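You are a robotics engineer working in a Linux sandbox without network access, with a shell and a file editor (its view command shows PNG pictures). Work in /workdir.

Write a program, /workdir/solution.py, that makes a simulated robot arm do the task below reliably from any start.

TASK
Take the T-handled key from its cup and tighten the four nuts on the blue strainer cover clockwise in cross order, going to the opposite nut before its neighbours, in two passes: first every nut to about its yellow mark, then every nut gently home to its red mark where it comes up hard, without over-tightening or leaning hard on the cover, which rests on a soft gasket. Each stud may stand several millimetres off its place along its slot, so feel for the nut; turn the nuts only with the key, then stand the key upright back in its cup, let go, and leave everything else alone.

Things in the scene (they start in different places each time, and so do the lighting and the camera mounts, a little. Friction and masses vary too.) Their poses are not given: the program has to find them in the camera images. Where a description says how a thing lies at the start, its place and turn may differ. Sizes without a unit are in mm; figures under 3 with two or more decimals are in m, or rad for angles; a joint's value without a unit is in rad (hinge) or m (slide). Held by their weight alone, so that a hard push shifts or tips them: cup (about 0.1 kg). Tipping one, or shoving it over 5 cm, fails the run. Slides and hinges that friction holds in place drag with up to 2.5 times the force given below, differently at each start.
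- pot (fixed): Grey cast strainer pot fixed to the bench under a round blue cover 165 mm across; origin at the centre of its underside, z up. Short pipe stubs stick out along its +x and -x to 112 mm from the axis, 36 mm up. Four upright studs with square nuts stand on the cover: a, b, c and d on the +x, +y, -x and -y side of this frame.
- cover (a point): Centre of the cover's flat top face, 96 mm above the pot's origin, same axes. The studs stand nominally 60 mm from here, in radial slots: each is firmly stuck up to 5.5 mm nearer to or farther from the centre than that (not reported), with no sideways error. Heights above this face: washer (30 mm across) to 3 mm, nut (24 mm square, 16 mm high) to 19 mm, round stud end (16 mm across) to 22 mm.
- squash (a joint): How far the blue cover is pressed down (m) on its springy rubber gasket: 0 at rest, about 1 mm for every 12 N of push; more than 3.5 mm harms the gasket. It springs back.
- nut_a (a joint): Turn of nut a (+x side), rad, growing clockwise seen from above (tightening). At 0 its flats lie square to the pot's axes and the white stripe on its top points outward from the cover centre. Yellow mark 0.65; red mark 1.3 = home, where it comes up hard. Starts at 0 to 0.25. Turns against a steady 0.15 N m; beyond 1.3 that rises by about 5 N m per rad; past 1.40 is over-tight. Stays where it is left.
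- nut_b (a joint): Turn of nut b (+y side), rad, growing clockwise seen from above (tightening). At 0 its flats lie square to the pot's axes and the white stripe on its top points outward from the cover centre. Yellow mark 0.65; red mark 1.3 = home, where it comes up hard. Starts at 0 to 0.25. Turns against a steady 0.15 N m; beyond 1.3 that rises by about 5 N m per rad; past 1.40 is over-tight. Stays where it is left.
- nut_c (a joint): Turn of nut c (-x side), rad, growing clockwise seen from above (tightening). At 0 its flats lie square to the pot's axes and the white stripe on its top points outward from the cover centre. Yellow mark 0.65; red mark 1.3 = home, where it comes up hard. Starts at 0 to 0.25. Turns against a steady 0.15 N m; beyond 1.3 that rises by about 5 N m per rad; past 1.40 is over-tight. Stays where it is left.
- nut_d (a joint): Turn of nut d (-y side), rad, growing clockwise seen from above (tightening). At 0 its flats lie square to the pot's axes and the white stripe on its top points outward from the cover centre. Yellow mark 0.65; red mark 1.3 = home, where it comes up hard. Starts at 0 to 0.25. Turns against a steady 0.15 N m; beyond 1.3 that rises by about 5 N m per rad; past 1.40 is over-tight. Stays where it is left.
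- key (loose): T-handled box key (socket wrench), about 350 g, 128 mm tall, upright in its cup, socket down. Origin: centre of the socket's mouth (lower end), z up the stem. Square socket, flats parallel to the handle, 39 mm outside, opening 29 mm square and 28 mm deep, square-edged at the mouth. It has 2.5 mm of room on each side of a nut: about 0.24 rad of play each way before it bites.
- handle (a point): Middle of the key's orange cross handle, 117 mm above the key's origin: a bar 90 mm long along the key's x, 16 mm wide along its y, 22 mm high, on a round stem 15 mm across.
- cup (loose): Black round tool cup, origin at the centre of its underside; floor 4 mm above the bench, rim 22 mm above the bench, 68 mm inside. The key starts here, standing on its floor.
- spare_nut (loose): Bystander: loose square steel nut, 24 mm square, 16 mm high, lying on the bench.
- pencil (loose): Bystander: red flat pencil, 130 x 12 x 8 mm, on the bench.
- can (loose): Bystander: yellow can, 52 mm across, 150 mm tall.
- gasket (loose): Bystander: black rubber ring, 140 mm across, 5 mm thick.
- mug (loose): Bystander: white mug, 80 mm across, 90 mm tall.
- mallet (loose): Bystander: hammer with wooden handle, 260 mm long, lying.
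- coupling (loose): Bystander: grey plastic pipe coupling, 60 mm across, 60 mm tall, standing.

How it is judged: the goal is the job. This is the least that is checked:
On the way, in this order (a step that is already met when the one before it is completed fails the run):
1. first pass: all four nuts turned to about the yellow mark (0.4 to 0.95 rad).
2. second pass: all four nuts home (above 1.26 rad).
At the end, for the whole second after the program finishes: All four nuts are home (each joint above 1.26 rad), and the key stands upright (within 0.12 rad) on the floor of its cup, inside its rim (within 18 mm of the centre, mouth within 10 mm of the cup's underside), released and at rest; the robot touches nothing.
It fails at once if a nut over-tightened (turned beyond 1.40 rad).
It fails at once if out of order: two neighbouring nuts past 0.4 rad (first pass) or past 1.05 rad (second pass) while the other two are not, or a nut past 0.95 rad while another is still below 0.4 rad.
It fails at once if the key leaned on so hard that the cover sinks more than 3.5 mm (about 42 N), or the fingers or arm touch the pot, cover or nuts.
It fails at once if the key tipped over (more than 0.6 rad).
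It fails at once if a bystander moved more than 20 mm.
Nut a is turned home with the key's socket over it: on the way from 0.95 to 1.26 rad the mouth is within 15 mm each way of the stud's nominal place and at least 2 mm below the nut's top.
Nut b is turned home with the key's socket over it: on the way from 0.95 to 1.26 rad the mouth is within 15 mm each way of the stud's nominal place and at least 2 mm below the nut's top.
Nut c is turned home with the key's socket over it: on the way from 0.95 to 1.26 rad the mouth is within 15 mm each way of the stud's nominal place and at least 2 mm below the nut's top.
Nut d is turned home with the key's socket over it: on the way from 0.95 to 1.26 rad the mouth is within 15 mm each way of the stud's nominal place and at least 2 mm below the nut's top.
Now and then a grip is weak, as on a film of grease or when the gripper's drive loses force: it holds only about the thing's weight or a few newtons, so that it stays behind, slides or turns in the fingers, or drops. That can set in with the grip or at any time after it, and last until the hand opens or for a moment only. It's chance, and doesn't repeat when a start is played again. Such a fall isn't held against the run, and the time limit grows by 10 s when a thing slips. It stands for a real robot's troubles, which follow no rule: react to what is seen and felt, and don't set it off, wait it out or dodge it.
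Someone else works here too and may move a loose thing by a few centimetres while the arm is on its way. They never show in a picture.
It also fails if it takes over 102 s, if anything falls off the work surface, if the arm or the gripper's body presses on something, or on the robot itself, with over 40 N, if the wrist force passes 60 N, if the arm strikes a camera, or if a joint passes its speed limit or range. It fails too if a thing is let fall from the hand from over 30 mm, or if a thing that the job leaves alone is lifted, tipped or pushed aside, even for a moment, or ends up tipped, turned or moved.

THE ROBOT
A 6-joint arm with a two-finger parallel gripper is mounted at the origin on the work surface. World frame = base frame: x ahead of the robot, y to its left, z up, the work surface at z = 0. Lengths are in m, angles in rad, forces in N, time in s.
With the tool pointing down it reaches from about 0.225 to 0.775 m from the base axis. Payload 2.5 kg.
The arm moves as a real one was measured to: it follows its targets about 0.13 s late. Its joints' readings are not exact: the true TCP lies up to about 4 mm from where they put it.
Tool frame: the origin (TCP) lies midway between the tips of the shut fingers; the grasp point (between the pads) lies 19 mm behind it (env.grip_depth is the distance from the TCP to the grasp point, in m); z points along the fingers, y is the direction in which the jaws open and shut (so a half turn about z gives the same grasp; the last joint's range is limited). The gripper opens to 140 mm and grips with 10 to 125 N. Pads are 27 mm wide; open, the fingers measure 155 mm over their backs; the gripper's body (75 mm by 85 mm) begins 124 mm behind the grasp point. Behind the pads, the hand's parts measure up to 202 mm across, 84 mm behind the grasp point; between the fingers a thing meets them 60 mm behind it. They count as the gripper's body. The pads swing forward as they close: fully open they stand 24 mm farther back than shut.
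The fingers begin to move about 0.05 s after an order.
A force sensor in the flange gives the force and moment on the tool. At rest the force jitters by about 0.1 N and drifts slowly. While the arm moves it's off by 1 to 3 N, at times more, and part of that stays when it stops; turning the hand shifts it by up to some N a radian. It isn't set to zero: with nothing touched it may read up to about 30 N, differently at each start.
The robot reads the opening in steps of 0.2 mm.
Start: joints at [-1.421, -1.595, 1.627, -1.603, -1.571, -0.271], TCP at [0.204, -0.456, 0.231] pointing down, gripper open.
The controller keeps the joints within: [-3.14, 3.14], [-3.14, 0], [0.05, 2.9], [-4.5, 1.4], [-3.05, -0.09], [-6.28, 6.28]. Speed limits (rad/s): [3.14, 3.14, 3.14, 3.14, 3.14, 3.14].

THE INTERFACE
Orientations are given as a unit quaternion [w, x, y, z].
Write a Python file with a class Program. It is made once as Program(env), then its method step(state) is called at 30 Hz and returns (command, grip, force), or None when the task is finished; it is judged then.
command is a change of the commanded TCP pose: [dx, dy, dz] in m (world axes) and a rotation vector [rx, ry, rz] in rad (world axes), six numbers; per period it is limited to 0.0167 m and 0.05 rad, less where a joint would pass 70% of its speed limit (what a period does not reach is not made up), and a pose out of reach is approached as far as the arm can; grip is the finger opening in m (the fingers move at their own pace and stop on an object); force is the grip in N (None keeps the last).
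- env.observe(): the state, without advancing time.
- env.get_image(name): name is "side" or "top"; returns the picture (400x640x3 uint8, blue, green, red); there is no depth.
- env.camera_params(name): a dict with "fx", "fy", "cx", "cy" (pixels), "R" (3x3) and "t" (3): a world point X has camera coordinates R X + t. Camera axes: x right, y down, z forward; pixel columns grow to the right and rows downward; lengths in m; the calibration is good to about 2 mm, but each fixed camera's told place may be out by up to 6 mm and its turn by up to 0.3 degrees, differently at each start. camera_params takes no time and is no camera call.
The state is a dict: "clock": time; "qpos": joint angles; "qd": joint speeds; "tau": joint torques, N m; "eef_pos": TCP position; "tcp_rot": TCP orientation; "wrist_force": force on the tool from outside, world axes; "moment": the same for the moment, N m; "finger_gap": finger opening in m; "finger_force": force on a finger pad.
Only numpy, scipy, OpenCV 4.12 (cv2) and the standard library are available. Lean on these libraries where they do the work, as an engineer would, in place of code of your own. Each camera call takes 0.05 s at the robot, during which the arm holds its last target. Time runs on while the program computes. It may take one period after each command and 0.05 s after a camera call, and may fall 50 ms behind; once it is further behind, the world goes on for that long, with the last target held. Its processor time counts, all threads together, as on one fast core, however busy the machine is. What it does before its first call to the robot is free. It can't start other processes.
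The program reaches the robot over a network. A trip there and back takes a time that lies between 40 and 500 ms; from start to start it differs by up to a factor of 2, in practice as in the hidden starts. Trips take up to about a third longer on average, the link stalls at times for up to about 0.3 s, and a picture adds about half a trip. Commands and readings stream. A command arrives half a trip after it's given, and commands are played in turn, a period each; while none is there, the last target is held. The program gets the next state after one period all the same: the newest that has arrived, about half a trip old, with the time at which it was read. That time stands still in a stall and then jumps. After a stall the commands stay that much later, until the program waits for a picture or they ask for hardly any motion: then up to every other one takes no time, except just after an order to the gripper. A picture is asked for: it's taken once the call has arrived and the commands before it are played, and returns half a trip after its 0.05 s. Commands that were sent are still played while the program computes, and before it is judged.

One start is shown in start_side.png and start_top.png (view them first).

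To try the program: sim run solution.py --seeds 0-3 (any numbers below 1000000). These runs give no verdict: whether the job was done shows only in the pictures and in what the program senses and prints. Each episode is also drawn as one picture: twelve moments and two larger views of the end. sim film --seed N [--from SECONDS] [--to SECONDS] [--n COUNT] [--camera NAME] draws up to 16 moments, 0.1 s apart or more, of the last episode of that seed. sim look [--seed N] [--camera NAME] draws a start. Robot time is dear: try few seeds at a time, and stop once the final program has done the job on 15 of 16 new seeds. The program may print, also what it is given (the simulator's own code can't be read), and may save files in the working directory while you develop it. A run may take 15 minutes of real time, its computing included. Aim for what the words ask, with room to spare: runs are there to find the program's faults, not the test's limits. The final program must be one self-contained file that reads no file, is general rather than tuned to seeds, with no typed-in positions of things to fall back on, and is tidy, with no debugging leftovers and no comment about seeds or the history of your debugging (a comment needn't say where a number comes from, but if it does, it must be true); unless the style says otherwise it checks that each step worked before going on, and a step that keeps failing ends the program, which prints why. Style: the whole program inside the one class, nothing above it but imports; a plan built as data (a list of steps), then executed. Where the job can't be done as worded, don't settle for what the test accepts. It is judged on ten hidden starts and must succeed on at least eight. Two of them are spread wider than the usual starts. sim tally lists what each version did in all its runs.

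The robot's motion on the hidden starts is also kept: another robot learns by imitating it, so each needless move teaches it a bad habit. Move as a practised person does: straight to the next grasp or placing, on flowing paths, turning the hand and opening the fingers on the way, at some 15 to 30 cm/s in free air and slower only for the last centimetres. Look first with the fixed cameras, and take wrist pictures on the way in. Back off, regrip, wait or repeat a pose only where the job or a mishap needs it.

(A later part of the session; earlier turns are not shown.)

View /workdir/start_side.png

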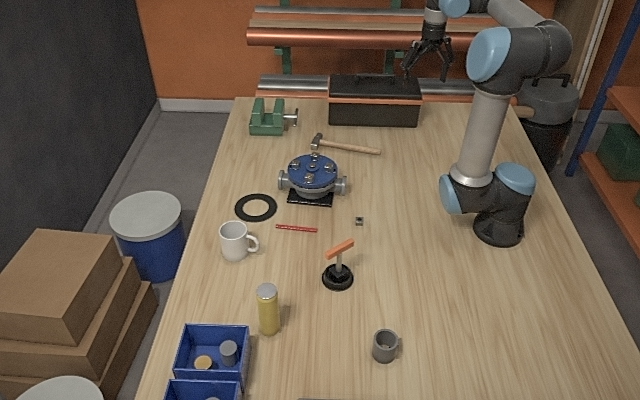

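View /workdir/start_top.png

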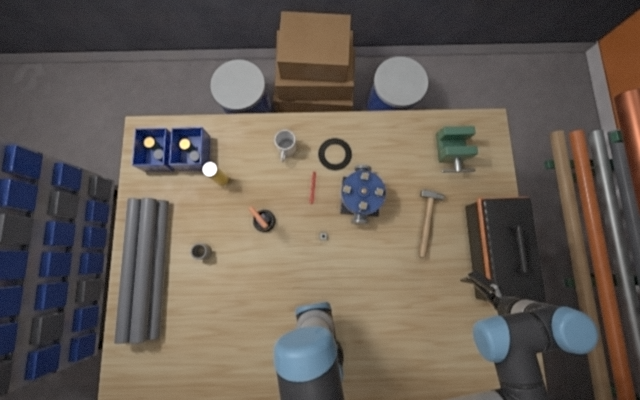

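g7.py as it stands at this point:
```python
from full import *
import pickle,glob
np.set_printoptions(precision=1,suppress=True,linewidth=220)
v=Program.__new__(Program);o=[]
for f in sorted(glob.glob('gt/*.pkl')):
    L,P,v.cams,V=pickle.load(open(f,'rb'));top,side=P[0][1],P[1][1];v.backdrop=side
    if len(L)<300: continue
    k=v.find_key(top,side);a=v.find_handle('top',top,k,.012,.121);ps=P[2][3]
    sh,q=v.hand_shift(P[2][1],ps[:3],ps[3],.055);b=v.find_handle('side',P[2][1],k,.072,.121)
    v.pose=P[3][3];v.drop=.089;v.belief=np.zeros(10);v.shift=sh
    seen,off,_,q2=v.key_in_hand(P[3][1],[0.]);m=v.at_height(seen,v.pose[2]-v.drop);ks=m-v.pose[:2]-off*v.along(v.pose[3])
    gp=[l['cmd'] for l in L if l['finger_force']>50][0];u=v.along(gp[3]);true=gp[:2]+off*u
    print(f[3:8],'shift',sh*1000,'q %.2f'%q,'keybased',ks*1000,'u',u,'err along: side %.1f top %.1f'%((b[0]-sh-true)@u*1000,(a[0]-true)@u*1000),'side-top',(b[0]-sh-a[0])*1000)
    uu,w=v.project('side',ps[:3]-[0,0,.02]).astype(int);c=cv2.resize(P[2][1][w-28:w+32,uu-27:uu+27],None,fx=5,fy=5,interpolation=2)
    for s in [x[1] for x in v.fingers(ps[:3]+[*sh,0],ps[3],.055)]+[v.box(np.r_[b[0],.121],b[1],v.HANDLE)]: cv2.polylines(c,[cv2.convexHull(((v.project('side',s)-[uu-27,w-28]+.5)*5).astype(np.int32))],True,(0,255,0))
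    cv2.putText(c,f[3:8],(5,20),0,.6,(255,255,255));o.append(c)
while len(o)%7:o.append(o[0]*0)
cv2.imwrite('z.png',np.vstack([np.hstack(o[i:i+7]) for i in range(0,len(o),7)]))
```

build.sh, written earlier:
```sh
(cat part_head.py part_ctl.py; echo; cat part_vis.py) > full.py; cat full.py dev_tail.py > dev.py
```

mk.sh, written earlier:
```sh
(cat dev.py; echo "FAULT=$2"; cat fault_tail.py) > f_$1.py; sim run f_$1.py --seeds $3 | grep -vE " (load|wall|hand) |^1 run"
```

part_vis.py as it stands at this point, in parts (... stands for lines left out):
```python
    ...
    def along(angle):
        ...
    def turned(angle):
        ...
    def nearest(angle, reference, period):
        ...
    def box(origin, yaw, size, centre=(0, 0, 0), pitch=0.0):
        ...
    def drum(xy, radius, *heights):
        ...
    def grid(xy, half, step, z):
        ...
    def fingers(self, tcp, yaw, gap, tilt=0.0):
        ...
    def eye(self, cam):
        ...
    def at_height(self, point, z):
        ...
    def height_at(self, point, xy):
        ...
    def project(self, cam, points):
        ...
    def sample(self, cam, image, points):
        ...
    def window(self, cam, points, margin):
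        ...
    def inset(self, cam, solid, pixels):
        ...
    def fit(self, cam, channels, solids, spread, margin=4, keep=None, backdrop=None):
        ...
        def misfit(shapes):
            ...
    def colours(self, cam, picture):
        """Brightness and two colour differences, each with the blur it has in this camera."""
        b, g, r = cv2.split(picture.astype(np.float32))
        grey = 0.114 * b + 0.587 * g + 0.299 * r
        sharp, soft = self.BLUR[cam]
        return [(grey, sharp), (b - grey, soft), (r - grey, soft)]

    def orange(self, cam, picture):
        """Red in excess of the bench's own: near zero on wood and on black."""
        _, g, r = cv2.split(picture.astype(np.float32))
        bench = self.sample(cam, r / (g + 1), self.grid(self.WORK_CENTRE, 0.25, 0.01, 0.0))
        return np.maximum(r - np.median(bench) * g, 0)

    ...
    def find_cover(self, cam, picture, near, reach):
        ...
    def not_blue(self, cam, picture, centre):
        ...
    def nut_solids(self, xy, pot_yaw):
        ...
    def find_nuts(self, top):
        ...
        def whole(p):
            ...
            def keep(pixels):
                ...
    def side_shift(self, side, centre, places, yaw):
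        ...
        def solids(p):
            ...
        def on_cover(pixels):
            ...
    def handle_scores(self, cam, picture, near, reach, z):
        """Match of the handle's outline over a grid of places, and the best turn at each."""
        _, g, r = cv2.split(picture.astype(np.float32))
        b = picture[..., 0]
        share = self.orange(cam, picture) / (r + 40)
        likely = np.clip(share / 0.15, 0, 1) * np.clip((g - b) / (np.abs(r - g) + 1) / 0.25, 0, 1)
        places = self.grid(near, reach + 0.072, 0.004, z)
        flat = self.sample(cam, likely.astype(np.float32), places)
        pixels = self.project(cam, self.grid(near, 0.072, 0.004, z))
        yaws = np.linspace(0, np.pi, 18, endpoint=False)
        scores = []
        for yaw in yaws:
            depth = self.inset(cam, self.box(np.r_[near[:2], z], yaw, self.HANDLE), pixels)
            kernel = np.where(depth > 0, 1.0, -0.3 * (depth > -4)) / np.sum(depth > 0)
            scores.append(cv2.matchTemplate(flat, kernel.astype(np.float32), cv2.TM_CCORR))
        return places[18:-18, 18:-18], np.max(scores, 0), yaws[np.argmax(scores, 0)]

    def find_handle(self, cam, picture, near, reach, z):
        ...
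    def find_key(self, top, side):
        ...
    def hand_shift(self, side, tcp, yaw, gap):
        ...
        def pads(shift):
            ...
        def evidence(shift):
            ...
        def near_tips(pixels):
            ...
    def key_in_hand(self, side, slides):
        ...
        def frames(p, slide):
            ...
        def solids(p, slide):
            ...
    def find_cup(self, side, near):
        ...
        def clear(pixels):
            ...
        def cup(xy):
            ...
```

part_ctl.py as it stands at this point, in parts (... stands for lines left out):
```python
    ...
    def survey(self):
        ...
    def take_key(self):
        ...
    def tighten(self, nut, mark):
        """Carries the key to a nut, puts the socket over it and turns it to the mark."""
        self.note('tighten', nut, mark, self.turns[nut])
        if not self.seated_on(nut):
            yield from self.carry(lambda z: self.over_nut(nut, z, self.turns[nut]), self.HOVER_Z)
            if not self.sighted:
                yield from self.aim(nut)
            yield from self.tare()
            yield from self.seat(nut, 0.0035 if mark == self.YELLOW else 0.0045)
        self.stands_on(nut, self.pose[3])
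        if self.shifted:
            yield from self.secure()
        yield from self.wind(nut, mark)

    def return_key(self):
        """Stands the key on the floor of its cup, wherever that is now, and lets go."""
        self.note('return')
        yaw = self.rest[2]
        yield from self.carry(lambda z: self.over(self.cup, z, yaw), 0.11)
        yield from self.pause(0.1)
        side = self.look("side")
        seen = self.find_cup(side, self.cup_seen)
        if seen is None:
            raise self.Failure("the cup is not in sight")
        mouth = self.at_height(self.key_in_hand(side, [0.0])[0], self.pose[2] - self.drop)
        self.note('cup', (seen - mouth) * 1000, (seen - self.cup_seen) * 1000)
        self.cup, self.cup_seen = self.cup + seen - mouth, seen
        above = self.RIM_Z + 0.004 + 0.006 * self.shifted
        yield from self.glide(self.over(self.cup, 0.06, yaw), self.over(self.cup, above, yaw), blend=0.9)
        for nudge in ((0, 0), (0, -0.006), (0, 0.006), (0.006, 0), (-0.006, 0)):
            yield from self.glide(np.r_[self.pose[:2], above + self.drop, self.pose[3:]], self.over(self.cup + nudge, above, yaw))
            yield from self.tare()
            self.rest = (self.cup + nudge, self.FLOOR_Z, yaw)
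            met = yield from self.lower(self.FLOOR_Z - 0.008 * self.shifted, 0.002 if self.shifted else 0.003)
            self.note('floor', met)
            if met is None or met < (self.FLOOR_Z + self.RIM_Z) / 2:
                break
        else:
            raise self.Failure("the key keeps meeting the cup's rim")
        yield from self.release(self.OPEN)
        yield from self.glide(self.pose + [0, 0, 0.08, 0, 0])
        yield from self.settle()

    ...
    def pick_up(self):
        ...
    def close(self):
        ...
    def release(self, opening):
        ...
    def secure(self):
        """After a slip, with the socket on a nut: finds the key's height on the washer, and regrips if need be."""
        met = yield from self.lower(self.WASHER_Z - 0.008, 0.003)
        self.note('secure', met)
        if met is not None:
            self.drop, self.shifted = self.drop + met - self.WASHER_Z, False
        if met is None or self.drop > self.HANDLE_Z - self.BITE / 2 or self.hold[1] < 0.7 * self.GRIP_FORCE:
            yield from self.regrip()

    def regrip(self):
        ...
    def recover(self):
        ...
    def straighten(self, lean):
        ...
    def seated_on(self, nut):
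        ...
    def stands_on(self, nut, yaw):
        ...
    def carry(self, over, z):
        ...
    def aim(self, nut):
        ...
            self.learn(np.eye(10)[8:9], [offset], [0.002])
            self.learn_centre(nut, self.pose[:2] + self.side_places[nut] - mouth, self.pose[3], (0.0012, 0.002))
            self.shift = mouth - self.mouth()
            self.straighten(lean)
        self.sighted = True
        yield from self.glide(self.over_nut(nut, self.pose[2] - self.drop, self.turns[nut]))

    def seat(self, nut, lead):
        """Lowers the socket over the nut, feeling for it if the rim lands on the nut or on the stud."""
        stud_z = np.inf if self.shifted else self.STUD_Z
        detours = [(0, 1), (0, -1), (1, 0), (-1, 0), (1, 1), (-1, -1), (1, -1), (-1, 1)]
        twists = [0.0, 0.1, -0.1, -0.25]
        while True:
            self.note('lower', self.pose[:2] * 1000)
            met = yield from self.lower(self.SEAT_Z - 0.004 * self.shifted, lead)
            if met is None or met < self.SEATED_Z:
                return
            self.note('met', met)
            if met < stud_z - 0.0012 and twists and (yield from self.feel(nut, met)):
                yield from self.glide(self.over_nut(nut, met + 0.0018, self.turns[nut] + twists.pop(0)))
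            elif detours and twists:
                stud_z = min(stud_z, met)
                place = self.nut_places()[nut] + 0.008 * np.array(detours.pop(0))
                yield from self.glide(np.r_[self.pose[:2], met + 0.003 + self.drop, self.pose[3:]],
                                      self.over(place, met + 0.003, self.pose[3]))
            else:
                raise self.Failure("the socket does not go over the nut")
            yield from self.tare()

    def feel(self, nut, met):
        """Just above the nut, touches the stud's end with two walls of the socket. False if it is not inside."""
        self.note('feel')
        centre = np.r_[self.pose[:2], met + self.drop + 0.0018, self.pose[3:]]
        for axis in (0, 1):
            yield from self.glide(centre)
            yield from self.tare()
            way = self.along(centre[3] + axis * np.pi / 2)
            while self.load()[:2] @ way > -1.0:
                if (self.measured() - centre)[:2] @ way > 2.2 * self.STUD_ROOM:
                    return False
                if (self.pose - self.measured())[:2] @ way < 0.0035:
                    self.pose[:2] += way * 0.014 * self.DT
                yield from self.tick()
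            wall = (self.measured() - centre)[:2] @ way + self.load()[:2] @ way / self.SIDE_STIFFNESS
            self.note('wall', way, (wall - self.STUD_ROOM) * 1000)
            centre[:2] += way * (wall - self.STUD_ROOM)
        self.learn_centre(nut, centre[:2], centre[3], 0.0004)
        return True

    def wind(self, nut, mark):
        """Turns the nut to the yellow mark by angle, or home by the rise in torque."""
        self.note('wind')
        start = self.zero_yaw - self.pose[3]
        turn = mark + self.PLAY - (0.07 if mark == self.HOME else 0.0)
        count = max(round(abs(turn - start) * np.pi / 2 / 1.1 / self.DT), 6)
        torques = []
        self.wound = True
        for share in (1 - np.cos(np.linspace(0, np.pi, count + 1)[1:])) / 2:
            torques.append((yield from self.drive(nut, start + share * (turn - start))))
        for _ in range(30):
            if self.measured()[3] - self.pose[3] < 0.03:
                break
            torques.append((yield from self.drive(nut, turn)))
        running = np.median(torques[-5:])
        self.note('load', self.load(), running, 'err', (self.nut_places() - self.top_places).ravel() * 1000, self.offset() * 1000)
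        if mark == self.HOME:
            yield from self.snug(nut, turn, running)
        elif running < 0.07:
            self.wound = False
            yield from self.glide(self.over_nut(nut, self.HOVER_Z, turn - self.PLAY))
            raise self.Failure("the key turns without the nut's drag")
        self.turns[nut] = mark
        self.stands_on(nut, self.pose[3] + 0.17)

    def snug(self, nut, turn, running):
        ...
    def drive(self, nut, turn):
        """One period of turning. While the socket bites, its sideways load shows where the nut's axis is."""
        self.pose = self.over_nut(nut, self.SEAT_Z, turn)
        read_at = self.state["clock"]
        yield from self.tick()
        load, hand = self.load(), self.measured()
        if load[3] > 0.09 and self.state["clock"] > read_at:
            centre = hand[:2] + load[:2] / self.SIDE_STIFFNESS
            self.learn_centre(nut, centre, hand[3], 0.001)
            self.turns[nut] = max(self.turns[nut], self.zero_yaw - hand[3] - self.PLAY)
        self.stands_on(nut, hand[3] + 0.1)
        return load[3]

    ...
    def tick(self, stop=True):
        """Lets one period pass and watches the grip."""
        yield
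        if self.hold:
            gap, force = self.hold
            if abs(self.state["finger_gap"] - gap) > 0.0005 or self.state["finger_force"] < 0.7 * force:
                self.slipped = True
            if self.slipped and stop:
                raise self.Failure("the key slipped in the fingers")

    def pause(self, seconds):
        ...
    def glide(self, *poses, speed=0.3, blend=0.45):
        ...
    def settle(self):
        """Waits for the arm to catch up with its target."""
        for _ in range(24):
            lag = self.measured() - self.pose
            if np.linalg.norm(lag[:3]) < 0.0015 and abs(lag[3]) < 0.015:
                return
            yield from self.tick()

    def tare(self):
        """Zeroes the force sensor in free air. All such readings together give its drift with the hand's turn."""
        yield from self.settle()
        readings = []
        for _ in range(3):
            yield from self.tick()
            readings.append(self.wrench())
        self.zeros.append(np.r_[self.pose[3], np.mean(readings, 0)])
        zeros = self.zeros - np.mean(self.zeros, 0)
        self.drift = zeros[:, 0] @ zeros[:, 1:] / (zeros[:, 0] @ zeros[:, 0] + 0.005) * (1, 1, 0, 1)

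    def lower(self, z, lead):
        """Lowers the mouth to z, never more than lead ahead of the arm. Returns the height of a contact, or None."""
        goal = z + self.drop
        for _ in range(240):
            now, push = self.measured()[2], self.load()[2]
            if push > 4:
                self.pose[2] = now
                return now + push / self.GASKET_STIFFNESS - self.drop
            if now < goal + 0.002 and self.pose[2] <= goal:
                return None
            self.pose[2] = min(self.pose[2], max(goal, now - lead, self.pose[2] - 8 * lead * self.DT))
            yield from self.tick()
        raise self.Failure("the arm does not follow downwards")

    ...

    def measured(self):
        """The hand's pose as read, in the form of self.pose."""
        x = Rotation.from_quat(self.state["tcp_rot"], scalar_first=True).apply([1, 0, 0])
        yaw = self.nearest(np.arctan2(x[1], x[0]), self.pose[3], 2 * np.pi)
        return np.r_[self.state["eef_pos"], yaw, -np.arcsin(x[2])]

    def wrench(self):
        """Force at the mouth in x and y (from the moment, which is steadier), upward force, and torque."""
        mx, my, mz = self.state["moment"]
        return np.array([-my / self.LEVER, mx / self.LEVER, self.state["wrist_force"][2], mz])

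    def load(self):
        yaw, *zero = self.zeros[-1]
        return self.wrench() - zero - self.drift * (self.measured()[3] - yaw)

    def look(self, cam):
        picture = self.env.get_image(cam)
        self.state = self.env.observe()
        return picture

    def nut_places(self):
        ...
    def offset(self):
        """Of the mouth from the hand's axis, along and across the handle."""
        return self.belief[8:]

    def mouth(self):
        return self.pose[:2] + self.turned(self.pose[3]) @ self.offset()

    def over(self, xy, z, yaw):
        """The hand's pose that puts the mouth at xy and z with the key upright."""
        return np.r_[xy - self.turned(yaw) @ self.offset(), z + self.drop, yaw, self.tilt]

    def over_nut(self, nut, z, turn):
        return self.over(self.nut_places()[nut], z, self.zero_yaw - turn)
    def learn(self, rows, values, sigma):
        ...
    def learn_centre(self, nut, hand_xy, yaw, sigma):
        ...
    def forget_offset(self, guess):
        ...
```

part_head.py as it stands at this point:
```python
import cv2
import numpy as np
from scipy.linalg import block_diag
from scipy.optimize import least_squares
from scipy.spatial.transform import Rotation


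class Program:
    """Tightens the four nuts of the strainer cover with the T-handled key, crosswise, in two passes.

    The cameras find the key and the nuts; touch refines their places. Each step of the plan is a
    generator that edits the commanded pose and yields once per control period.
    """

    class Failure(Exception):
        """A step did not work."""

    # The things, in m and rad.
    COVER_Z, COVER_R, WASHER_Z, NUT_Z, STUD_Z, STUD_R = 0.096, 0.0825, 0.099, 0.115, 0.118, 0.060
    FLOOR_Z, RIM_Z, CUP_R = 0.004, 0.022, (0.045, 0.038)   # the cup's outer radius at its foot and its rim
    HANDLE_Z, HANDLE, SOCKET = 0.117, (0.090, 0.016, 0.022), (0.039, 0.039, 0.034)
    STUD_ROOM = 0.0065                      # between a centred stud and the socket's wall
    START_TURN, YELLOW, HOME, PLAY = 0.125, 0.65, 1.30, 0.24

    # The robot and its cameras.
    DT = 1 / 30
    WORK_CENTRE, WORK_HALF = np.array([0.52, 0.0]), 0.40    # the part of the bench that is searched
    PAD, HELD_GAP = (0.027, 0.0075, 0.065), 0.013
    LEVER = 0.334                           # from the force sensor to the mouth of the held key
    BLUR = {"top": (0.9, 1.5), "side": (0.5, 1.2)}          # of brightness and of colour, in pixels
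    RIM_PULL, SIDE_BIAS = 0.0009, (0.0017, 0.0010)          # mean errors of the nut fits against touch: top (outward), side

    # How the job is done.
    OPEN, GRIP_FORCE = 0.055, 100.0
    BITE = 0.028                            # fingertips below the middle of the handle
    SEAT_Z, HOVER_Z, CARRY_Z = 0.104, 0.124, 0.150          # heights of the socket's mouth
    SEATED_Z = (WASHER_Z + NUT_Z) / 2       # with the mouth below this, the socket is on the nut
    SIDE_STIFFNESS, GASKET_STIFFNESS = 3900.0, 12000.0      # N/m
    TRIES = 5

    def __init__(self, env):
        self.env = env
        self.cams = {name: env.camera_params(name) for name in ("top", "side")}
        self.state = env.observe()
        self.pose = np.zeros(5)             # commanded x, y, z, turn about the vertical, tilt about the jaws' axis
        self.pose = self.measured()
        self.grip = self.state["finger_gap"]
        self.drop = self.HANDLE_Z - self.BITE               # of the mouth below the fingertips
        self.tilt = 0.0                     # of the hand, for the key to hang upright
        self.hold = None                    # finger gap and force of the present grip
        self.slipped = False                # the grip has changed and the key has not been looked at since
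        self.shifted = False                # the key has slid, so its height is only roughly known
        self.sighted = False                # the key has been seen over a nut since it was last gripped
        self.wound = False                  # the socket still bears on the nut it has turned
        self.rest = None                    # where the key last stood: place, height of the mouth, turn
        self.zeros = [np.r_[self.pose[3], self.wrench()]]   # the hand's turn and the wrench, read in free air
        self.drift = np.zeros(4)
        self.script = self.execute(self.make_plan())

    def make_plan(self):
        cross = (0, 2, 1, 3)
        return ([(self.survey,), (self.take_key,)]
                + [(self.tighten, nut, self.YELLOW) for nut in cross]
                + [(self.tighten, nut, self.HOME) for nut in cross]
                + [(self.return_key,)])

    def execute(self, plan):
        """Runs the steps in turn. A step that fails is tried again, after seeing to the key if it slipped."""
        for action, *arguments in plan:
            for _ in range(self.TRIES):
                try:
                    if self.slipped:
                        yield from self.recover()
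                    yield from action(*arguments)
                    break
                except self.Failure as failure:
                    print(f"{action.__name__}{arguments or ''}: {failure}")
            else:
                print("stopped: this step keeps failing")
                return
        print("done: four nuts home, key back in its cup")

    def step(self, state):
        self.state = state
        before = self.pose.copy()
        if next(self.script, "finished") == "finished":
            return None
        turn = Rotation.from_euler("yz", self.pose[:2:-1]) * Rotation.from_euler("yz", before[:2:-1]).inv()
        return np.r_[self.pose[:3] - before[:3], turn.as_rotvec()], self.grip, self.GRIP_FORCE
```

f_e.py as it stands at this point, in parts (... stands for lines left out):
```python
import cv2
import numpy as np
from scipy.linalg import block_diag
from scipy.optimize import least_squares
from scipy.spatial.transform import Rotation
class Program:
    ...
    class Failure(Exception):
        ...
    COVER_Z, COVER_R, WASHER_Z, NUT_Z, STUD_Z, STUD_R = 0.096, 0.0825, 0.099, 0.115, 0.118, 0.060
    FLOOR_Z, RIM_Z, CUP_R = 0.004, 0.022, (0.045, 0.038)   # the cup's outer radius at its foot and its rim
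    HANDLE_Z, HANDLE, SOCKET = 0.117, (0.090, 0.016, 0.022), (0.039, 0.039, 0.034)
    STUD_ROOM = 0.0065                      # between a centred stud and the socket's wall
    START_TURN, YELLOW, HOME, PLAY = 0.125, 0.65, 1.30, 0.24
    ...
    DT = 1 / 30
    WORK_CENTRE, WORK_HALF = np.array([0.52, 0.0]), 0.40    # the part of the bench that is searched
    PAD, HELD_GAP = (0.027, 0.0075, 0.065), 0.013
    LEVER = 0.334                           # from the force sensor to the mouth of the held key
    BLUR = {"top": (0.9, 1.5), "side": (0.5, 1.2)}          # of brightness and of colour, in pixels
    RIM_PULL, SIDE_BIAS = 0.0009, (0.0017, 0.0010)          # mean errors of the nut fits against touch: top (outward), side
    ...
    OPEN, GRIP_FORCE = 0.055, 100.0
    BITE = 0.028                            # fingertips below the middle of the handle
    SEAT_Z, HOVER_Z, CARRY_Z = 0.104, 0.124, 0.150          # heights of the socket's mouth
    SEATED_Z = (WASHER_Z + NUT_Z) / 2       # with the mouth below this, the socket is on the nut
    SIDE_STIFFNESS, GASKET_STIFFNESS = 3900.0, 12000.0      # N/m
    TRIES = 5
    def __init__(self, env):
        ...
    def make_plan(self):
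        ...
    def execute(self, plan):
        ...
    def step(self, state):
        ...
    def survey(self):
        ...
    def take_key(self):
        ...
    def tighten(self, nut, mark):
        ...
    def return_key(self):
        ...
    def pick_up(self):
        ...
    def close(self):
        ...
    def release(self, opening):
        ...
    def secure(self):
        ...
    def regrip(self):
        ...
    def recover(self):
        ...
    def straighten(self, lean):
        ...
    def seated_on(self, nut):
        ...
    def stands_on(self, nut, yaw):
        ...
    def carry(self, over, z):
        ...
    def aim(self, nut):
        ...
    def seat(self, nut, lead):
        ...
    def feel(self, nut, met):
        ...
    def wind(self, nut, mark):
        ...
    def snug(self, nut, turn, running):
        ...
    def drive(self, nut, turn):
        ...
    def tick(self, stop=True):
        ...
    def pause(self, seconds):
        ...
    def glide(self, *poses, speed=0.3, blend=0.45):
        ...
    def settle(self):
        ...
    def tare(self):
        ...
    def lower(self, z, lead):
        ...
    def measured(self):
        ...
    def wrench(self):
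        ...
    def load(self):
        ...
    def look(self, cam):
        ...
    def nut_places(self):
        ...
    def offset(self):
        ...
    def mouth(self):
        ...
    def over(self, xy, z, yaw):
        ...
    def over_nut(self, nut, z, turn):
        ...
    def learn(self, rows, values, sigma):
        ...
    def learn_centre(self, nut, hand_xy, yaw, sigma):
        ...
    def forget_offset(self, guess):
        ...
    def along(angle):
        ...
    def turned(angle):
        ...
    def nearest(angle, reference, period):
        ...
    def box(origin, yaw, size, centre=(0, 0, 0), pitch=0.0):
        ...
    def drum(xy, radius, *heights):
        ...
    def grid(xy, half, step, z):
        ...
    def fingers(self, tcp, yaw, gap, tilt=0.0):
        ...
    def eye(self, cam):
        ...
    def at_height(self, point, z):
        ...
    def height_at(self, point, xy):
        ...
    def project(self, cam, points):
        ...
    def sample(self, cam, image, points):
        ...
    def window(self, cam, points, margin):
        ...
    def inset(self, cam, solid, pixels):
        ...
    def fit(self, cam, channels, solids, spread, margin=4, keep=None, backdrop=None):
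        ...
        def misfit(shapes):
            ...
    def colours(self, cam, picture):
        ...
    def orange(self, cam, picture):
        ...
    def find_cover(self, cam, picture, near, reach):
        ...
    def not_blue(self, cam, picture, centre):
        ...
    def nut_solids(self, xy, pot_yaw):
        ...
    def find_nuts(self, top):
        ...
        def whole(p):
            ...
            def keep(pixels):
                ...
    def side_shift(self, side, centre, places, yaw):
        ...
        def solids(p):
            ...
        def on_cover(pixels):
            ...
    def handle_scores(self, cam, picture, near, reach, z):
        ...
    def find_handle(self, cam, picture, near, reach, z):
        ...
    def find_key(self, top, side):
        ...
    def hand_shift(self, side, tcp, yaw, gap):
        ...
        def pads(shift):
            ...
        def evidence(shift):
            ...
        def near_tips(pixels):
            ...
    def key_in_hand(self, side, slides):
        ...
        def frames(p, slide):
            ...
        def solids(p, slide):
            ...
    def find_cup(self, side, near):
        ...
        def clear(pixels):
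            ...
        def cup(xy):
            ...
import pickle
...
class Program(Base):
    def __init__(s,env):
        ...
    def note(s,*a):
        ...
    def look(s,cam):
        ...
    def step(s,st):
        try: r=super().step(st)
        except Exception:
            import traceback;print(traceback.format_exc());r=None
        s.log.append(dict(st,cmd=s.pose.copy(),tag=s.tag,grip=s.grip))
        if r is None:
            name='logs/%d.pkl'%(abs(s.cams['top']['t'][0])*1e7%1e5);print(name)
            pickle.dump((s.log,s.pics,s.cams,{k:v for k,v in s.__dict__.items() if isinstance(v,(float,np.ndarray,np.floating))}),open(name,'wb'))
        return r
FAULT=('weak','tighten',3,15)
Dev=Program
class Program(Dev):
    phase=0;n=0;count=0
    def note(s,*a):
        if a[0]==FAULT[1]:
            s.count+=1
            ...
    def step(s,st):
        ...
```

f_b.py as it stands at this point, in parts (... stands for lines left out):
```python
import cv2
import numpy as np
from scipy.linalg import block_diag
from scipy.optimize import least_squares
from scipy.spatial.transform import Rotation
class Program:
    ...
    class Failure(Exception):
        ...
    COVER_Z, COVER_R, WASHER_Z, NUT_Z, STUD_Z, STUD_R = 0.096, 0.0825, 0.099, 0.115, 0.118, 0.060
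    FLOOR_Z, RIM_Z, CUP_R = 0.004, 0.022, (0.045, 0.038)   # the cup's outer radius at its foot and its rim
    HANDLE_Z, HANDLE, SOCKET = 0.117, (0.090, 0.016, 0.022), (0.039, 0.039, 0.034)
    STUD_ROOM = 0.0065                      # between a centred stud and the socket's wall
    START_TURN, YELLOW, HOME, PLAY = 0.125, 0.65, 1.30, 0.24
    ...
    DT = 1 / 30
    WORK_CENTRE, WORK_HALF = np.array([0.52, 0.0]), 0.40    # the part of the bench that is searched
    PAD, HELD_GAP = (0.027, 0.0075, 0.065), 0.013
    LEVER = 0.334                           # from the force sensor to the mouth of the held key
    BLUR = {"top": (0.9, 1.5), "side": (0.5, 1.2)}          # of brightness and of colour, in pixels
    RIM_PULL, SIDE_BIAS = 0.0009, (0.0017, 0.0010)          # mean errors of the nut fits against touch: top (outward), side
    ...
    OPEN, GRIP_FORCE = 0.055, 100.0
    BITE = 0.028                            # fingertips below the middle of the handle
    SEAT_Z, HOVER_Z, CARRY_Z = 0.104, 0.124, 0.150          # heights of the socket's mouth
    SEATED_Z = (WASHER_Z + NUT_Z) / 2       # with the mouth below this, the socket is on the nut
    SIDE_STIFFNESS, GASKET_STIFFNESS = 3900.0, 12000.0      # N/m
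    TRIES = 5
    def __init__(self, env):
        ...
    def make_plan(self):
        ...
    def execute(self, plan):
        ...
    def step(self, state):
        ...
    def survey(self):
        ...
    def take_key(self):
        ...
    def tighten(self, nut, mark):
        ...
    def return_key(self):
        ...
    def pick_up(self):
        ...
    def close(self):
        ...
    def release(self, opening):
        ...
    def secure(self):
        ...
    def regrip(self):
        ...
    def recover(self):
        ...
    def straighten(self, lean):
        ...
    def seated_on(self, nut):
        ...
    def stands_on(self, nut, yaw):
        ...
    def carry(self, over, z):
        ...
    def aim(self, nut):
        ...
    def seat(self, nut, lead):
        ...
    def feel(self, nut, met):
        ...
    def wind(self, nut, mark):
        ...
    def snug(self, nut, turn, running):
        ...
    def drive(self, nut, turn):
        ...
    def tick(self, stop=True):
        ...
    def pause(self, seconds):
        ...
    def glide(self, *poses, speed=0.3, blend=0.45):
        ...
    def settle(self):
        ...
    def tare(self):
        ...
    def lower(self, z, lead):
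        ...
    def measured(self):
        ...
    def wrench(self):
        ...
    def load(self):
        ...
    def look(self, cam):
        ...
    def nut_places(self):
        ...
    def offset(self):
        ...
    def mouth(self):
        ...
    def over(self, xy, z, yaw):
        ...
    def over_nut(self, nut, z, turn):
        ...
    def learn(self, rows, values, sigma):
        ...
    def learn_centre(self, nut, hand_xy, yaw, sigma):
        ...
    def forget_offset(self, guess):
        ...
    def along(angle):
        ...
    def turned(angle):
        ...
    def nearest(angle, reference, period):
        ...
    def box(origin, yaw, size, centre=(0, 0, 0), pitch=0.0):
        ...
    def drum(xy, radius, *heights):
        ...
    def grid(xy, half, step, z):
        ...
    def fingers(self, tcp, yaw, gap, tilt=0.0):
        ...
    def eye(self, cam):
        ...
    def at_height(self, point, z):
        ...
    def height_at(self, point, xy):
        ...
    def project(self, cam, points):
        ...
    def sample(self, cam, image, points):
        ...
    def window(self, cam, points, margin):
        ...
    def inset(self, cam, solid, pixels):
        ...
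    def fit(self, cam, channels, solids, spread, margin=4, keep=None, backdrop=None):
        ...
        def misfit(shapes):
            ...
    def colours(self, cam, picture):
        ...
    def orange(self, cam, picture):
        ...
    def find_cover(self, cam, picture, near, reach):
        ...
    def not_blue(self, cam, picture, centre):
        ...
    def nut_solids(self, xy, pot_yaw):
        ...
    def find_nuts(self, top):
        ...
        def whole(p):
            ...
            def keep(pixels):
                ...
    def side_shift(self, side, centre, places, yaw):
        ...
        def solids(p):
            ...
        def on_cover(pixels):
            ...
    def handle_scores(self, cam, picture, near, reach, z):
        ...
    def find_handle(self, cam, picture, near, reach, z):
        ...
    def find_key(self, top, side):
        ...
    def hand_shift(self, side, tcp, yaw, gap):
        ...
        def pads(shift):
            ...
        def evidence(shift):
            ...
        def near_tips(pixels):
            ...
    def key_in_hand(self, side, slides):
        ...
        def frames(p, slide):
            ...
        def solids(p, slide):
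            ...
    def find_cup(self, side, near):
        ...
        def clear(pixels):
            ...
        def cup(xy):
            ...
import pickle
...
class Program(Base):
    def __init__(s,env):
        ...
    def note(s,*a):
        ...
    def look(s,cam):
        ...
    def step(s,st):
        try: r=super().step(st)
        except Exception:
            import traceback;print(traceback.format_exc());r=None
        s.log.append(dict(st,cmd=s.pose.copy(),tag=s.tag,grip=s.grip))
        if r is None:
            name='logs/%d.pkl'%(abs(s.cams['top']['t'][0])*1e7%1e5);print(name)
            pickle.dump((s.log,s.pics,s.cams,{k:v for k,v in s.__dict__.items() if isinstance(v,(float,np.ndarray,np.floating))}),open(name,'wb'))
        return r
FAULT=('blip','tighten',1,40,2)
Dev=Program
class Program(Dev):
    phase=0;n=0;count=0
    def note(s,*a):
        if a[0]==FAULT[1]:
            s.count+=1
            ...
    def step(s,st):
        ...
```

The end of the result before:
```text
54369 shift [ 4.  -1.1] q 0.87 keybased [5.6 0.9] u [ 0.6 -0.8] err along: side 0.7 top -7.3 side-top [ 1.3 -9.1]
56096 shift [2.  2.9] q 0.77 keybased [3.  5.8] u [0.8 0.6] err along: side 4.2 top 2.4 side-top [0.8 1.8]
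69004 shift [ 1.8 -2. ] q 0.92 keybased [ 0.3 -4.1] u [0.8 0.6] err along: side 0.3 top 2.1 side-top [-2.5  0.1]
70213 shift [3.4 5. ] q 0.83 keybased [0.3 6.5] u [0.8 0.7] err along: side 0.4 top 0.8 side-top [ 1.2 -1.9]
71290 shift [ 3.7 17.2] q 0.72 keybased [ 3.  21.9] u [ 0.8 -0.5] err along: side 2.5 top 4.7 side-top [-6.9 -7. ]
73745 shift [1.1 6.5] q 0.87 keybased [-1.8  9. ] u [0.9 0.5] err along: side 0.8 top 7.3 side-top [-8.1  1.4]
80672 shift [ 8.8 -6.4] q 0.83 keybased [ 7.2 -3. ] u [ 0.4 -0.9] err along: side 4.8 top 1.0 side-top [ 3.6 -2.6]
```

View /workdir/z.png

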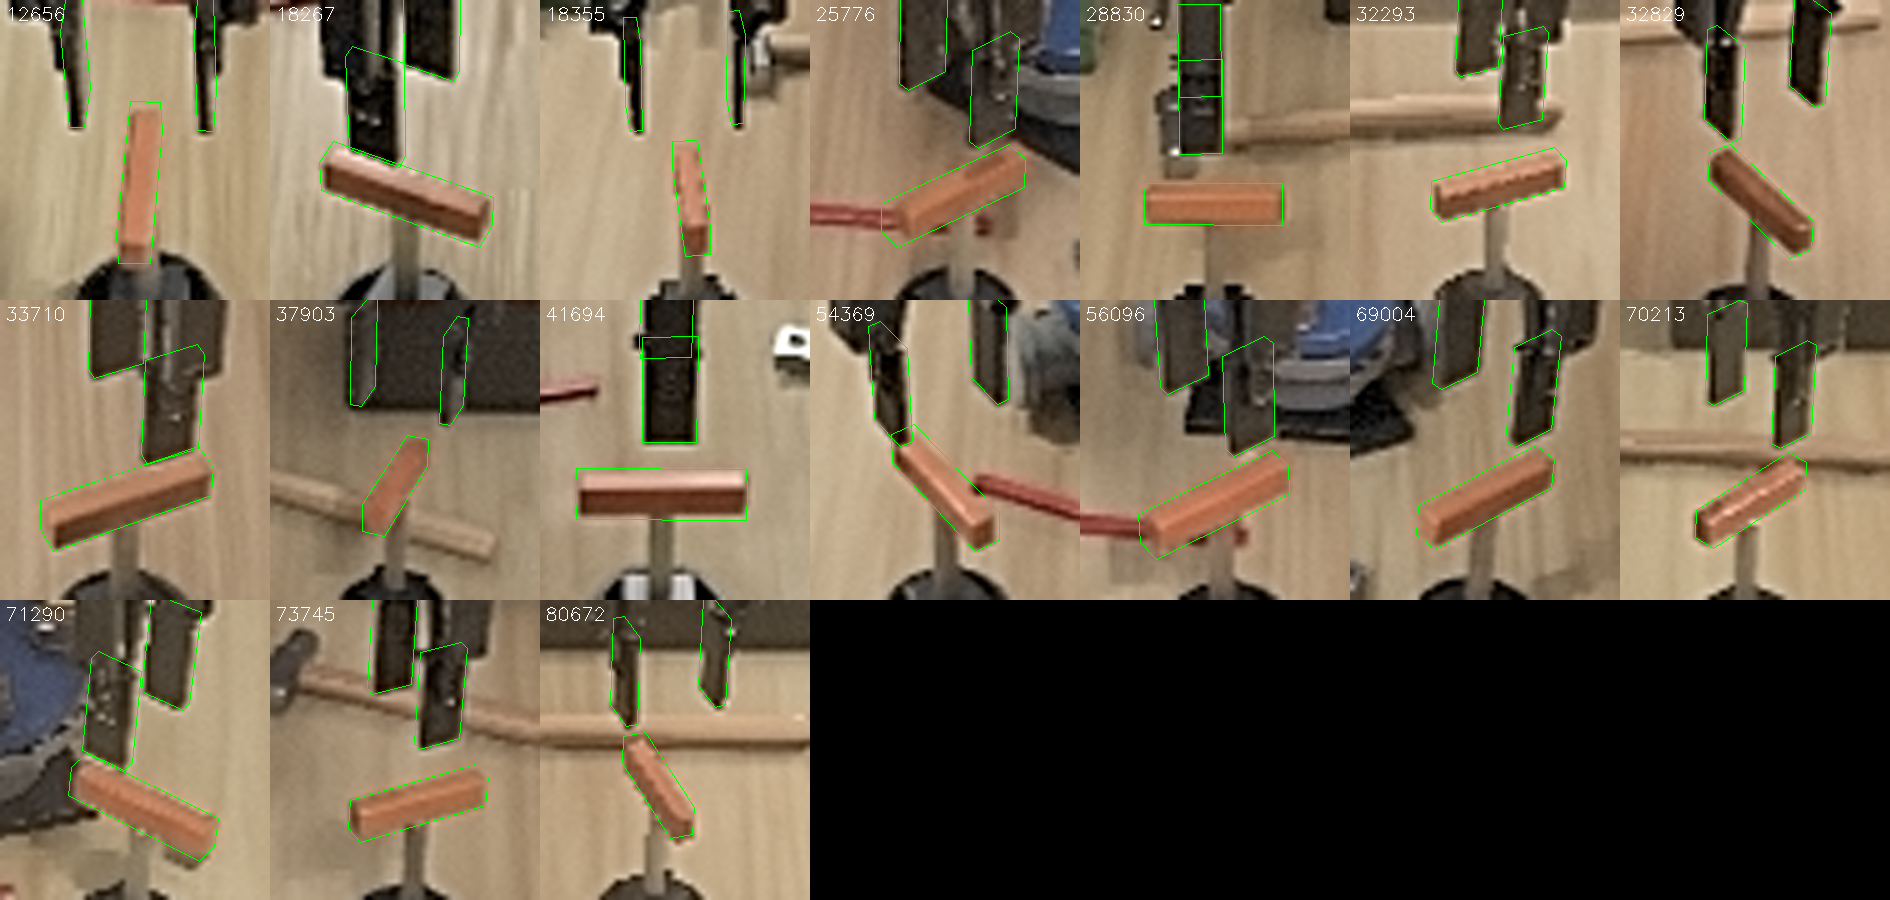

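```bash
cd /workdir; python3 - <<'E'
def rep(a,b):
    global s
    assert s.count(a)==1,(s.count(a),a); s=s.replace(a,b)
s=open('part_vis.py').read()
rep('''        """Red in excess of the bench's own: near zero on wood and on black."""
        _, g, r = cv2''','''        """Red in excess of the bench's own: near zero on wood and on black, and small on pure red."""
        b, g, r = cv2''')
rep("return np.maximum(r - np.median(bench) * g, 0)","return np.maximum(np.minimum(r - np.median(bench) * g, 3 * (g - b)), 0)")
rep('''        _, g, r = cv2.split(picture.astype(np.float32))
        b = picture[..., 0]
''','''        b, g, r = cv2.split(picture.astype(np.float32))
''')
open('part_vis.py','w').write(s)

s=open('part_ctl.py').read()
a=s.index("    def seat(");b=s.index("    def wind(")
s=s[:a]+'''    def seat(self, nut, lead):
        """Lowers the socket over the nut, feeling for it if the rim lands on the nut or on the stud."""
        detours = [(0, 1), (0, -1), (1, 0), (-1, 0), (1, 1), (-1, -1), (1, -1), (-1, 1)]
        twists = [0.0, 0.1, -0.1, -0.25]
        while twists and detours:
            self.note('lower', self.pose[:2] * 1000)
            met = yield from self.lower(self.SEAT_Z - 0.004 * self.shifted, lead)
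            if met is None or met < self.SEATED_Z:
                if np.linalg.norm(self.mouth() - self.nut_places()[nut]) > 0.003:
                    self.learn_centre(nut, self.pose[:2], self.pose[3], 0.001)
                return
            self.note('met', met)
            if not self.shifted and abs(met - self.STUD_Z) < 0.0014:
                self.doubt = 3 * self.doubt
                place = self.nut_places()[nut] + 0.008 * np.array(detours.pop(0))
                yield from self.glide(self.raised(met + 0.003), self.over(place, met + 0.003, self.pose[3]))
            elif (self.shifted or met < self.STUD_Z) and (yield from self.feel(nut, met)):
                yield from self.glide(self.over_nut(nut, met + 0.0018, self.turns[nut] + twists.pop(0)))
            else:
                self.slipped = True
                raise self.Failure("the socket is not where it was thought to be")
            yield from self.tare()
        raise self.Failure("the socket does not go over the nut")

    def feel(self, nut, met):
        """Just above the nut, touches the stud's end with two walls of the socket. False if it is not inside."""
        self.note('feel')
        centre = self.raised(met + 0.0018)
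        for axis in (0, 1):
            yield from self.glide(centre)
            yield from self.tare()
            way = self.along(centre[3] + axis * np.pi / 2)
            while self.load()[:2] @ way > -0.4:
                if (self.measured() - centre)[:2] @ way > 2.2 * self.STUD_ROOM:
                    return False
                if (self.pose - self.measured())[:2] @ way < 0.0035:
                    self.pose[:2] += way * 0.014 * self.DT
                yield from self.tick()
            if self.shifted:                # a loose key gives way, so the last place counts, not the first
                yield from self.pause(0.35)
            wall = ((self.measured() - centre)[:2] + self.load()[:2] / self.SIDE_STIFFNESS) @ way
            self.note('wall', way, (wall - self.STUD_ROOM) * 1000)
            centre[:2] += way * (wall - self.STUD_ROOM)
        if self.shifted:
            self.forget_offset(self.offset())
        self.learn_centre(nut, centre[:2], centre[3], 0.0004)
        return True

'''+s[b:]
rep('''            if push > 4:
                self.pose[2] = now
''','''            if push > 4:
                if self.shifted:            # a loose key gives way, so the last height counts, not the first
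                    yield from self.pause(0.35)
                    now, push = self.measured()[2], self.load()[2]
                self.pose[2] = now
''')
rep("yield from self.seat(nut, 0.0035 if mark == self.YELLOW else 0.0045)","yield from self.seat(nut, 0.003 if self.shifted else 0.0035 if mark == self.YELLOW else 0.0045)")
rep("met = yield from self.lower(self.WASHER_Z - 0.008, 0.003)","met = yield from self.lower(self.WASHER_Z - 0.008, 0.0025)")
rep("self.stands_on(nut, hand[3] + 0.1)","self.stands_on(nut, self.pose[3] + 0.1)")
rep('''        turn = mark + self.PLAY -''','''        yield from self.glide(self.over_nut(nut, self.SEAT_Z, start))
        turn = mark + self.PLAY -''')
rep('''        elif running < 0.07:
''','''        elif max(running, self.load()[3]) < 0.06:
''')
rep("np.r_[self.pose[:2], above + self.drop, self.pose[3:]]","self.raised(above)")
rep('''    def over(self''','''    def raised(self, z):
        """The present pose with the mouth at height z."""
        return np.r_[self.pose[:2], z + self.drop, self.pose[3:]]

    def over(self''')
a=s.index("    def tare");b=s.index("    def lower")
s=s[:a]+'''    def tare(self):
        """Zeroes the force sensor at rest in free air, and fits the drift of its torque with the hand's turn."""
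        yield from self.settle()
        yaw, torque = (np.array(self.free_readings)).T
        basis = np.c_[np.cos(yaw), np.sin(yaw)]
        basis -= basis.mean(0)
        self.drift = np.linalg.solve(basis.T @ basis + 0.003 * np.eye(2), basis.T @ torque)
        readings = []
        for _ in range(3):
            yield from self.tick()
            readings.append(self.wrench())
        self.zero = np.mean(readings, 0)

'''+s[b:]
s=s.replace("(np.array(self.free_readings)).T","np.transpose(self.free_readings)")
a=s.index("    def wrench");b=s.index("    def look")
s=s[:a]+'''    def wrench(self):
        """Force at the mouth in x and y (from the moment, which is steadier), upward force, and torque."""
        mx, my, mz = self.state["moment"]
        torque = mz - self.drift @ self.along(self.measured()[3])
        return np.array([-my / self.LEVER, mx / self.LEVER, self.state["wrist_force"][2], torque])

    def load(self):
        return self.wrench() - self.zero

'''+s[b:]
rep('''        yield
        if self.hold:''','''        yield
        hand = self.measured()
        if hand[2] - self.drop > self.STUD_Z + 0.004:
            self.free_readings.append((hand[3], self.state["moment"][2]))
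        if self.hold:''')
rep("Lets one period pass and watches the grip.","Lets one period pass, notes the torque read in free air, and watches the grip.")
open('part_ctl.py','w').write(s)
s=open('part_head.py').read()
a=s.index("        self.zeros");b=s.index("        self.script")
s=s[:a]+"        self.free_readings = []             # the hand's turn and the torque read with nothing touched\n"+s[b:]
rep("TRIES = 5","TRIES = 6")
open('part_head.py','w').write(s)
E
sh build.sh; python3 g7.py | cut -c1-6,50-200; sh mk.sh e "('weak','tighten',3,15)" 16; sh mk.sh b "('blip','tighten',1,40,2)" 13;  sh mk.sh g "('weak','tighten',1,25)" 18
```

```text
12656  u [-0. -1.] err along: side 1.3 top -10.6 side-top [  4.7 -12.1]
18267  [ 0.9 -0.4] err along: side -5.0 top -6.2 side-top [ 0.2 -2.7]
18355 2] u [ 0.2 -1. ] err along: side -3.1 top -5.6 side-top [-3.6 -3.3]
25776 1] u [-0.7 -0.7] err along: side -10.8 top -9.4 side-top [0.6 1.4]
28830 3] u [1.  0.1] err along: side 1.9 top 9.7 side-top [-7.7 -1.9]
32293 5.5] u [0.9 0.4] err along: side 5.5 top 3.9 side-top [-1.3  6.4]
32829 1] u [ 0.6 -0.8] err along: side 1.2 top 1.6 side-top [2.4 2.1]
33710  u [0.9 0.4] err along: side 3.2 top -1.1 side-top [4.7 0. ]
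37903 8] u [-0.3 -0.9] err along: side -4.3 top -6.9 side-top [ 5.8 -4.9]
41694 1.4] u [ 1. -0.] err along: side 1.8 top -0.7 side-top [2.7 6.8]
54369  u [ 0.6 -0.8] err along: side 0.4 top -7.3 side-top [ 1.2 -8.7]
56096  [0.8 0.6] err along: side 4.2 top 2.5 side-top [0.7 1.8]
69004 1] u [0.8 0.6] err along: side 0.3 top 2.1 side-top [-2.5  0.1]
70213  [0.8 0.7] err along: side 0.4 top 0.8 side-top [ 1.2 -1.9]
71290 9] u [ 0.8 -0.5] err along: side 2.7 top 4.7 side-top [-6.7 -6.9]
73745  u [0.9 0.5] err along: side 0.8 top 7.3 side-top [-8.   1.3]
80672  ] u [ 0.4 -0.9] err along: side 4.8 top 1.0 side-top [ 3.6 -2.6]
seed 16: ran (66.57 s, 0.92 s of it while the program computed)
  peaks (forces smoothed over 0.04 s; joint_speed as a share of its limit): {'wrist_N': 13.07, 'joint_speed': 0.53}
  printed:
    5.9 closed 13.032 97.4979
    9.6 sight -1.6097 0.1348 -0.0088 0.6948 [1.345 6.262]
    INJECT ('weak', 'tighten', 3, 15) 17.425
    tighten[1, 0.65]: the key slipped in the fingers
    18.2 recover 13.937 67.0556
    18.4 slid 3.9636 -0.5043 -0.0104 0.685
    21.5 met 0.1103
    26.7 secure 0.0952
    26.7 regrip
    27.6 closed 13.032 98.739
    30.6 sight 3.9127 0.3024 0.0151 0.6883 [-4.502  0.427]
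    39.5 home 1.6145 0.3574 0.1827 [ 0.136 -0.465  0.082  0.54 ]
    45.7 home 1.5975 0.2066 0.1824 [ 0.249 -0.41   0.021  0.389]
    51.8 home 1.6117 0.3885 0.1872 [ 0.236 -0.386  0.387  0.576]
    57.6 home 1.589 0.2233 0.1513 [ 0.293 -0.448  0.176  0.375]
    61.5 cup [ 1.806 -2.848] [1.399 2.436]
    64.1 floor None
    done: four nuts home, key back in its cup
    logs/41694.pkl
seed 16 drawn, picture: /workdir/pics/film_38_16.png
seed 13: ran (69.46 s, 0.71 s of it while the program computed)
  peaks (forces smoothed over 0.04 s; joint_speed as a share of its limit): {'wrist_N': 13.45, 'joint_speed': 0.57}
  printed:
    5.8 closed 13.032 98.1109
    INJECT ('blip', 'tighten', 1, 40, 2) 7.2
    tighten[0, 0.65]: the key slipped in the fingers
    8.1 recover 11.765 99.6071
    8.4 slid 13.7428 10.8225 -0.0028 0.8302
    9.5 sight 10.1645 -1.2371 -0.0104 0.8581 [-7.671  1.976]
    12.5 met 0.1144
    20.1 secure 0.0979
    42.1 home 1.5862 0.1696 0.1847 [ 0.453 -0.684 -0.386  0.354]
    48.4 home 1.589 0.1841 0.1849 [ 0.504 -0.663  0.103  0.369]
    54.7 home 1.5862 0.1603 0.1831 [ 0.612 -0.587 -0.342  0.343]
    60.9 home 1.589 0.1867 0.1803 [ 0.474 -0.645  0.002  0.367]
    63.6 cup [-2.35  -6.701] [-2.05  -4.932]
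    66.8 floor None
    done: four nuts home, key back in its cup
    logs/25776.pkl
seed 13 drawn, picture: /workdir/pics/film_39_13.png
seed 18: ran (68.76 s, 0.83 s of it while the program computed)
  peaks (forces smoothed over 0.04 s; joint_speed as a share of its limit): {'wrist_N': 12.99, 'joint_speed': 0.54}
  printed:
    6.9 closed 13.032 98.0933
    INJECT ('weak', 'tighten', 1, 25) 7.7583
    tighten[0, 0.65]: the key slipped in the fingers
    9.8 recover 13.937 67.7927
    10.0 slid 5.7669 2.2215 -0.0219 0.7683
    10.8 sight 1.0993 -6.14 0.002 0.7521 [-4.49   3.399]
    13.9 met 0.1086
    19.2 secure None
    19.2 regrip
    20.1 closed 13.213 98.2781
    23.1 sight 4.9669 2.185 0.0617 0.6136 [-5.935 -1.364]
    40.8 home 1.5862 0.1733 0.1586 [ 0.561 -0.226  0.292  0.332]
    47.0 home 1.6088 0.3506 0.1627 [ 0.506 -0.281  0.599  0.513]
    53.3 home 1.6088 0.3639 0.2038 [ 0.508 -0.308  1.295  0.568]
    59.6 home 1.6145 0.3669 0.1754 [ 0.67  -0.451  0.703  0.542]
    63.0 cup [ 3.733 -0.817] [1.889 2.313]
    66.0 floor None
    done: four nuts home, key back in its cup
    logs/44134.pkl
seed 18 drawn, picture: /workdir/pics/film_40_18.png
```

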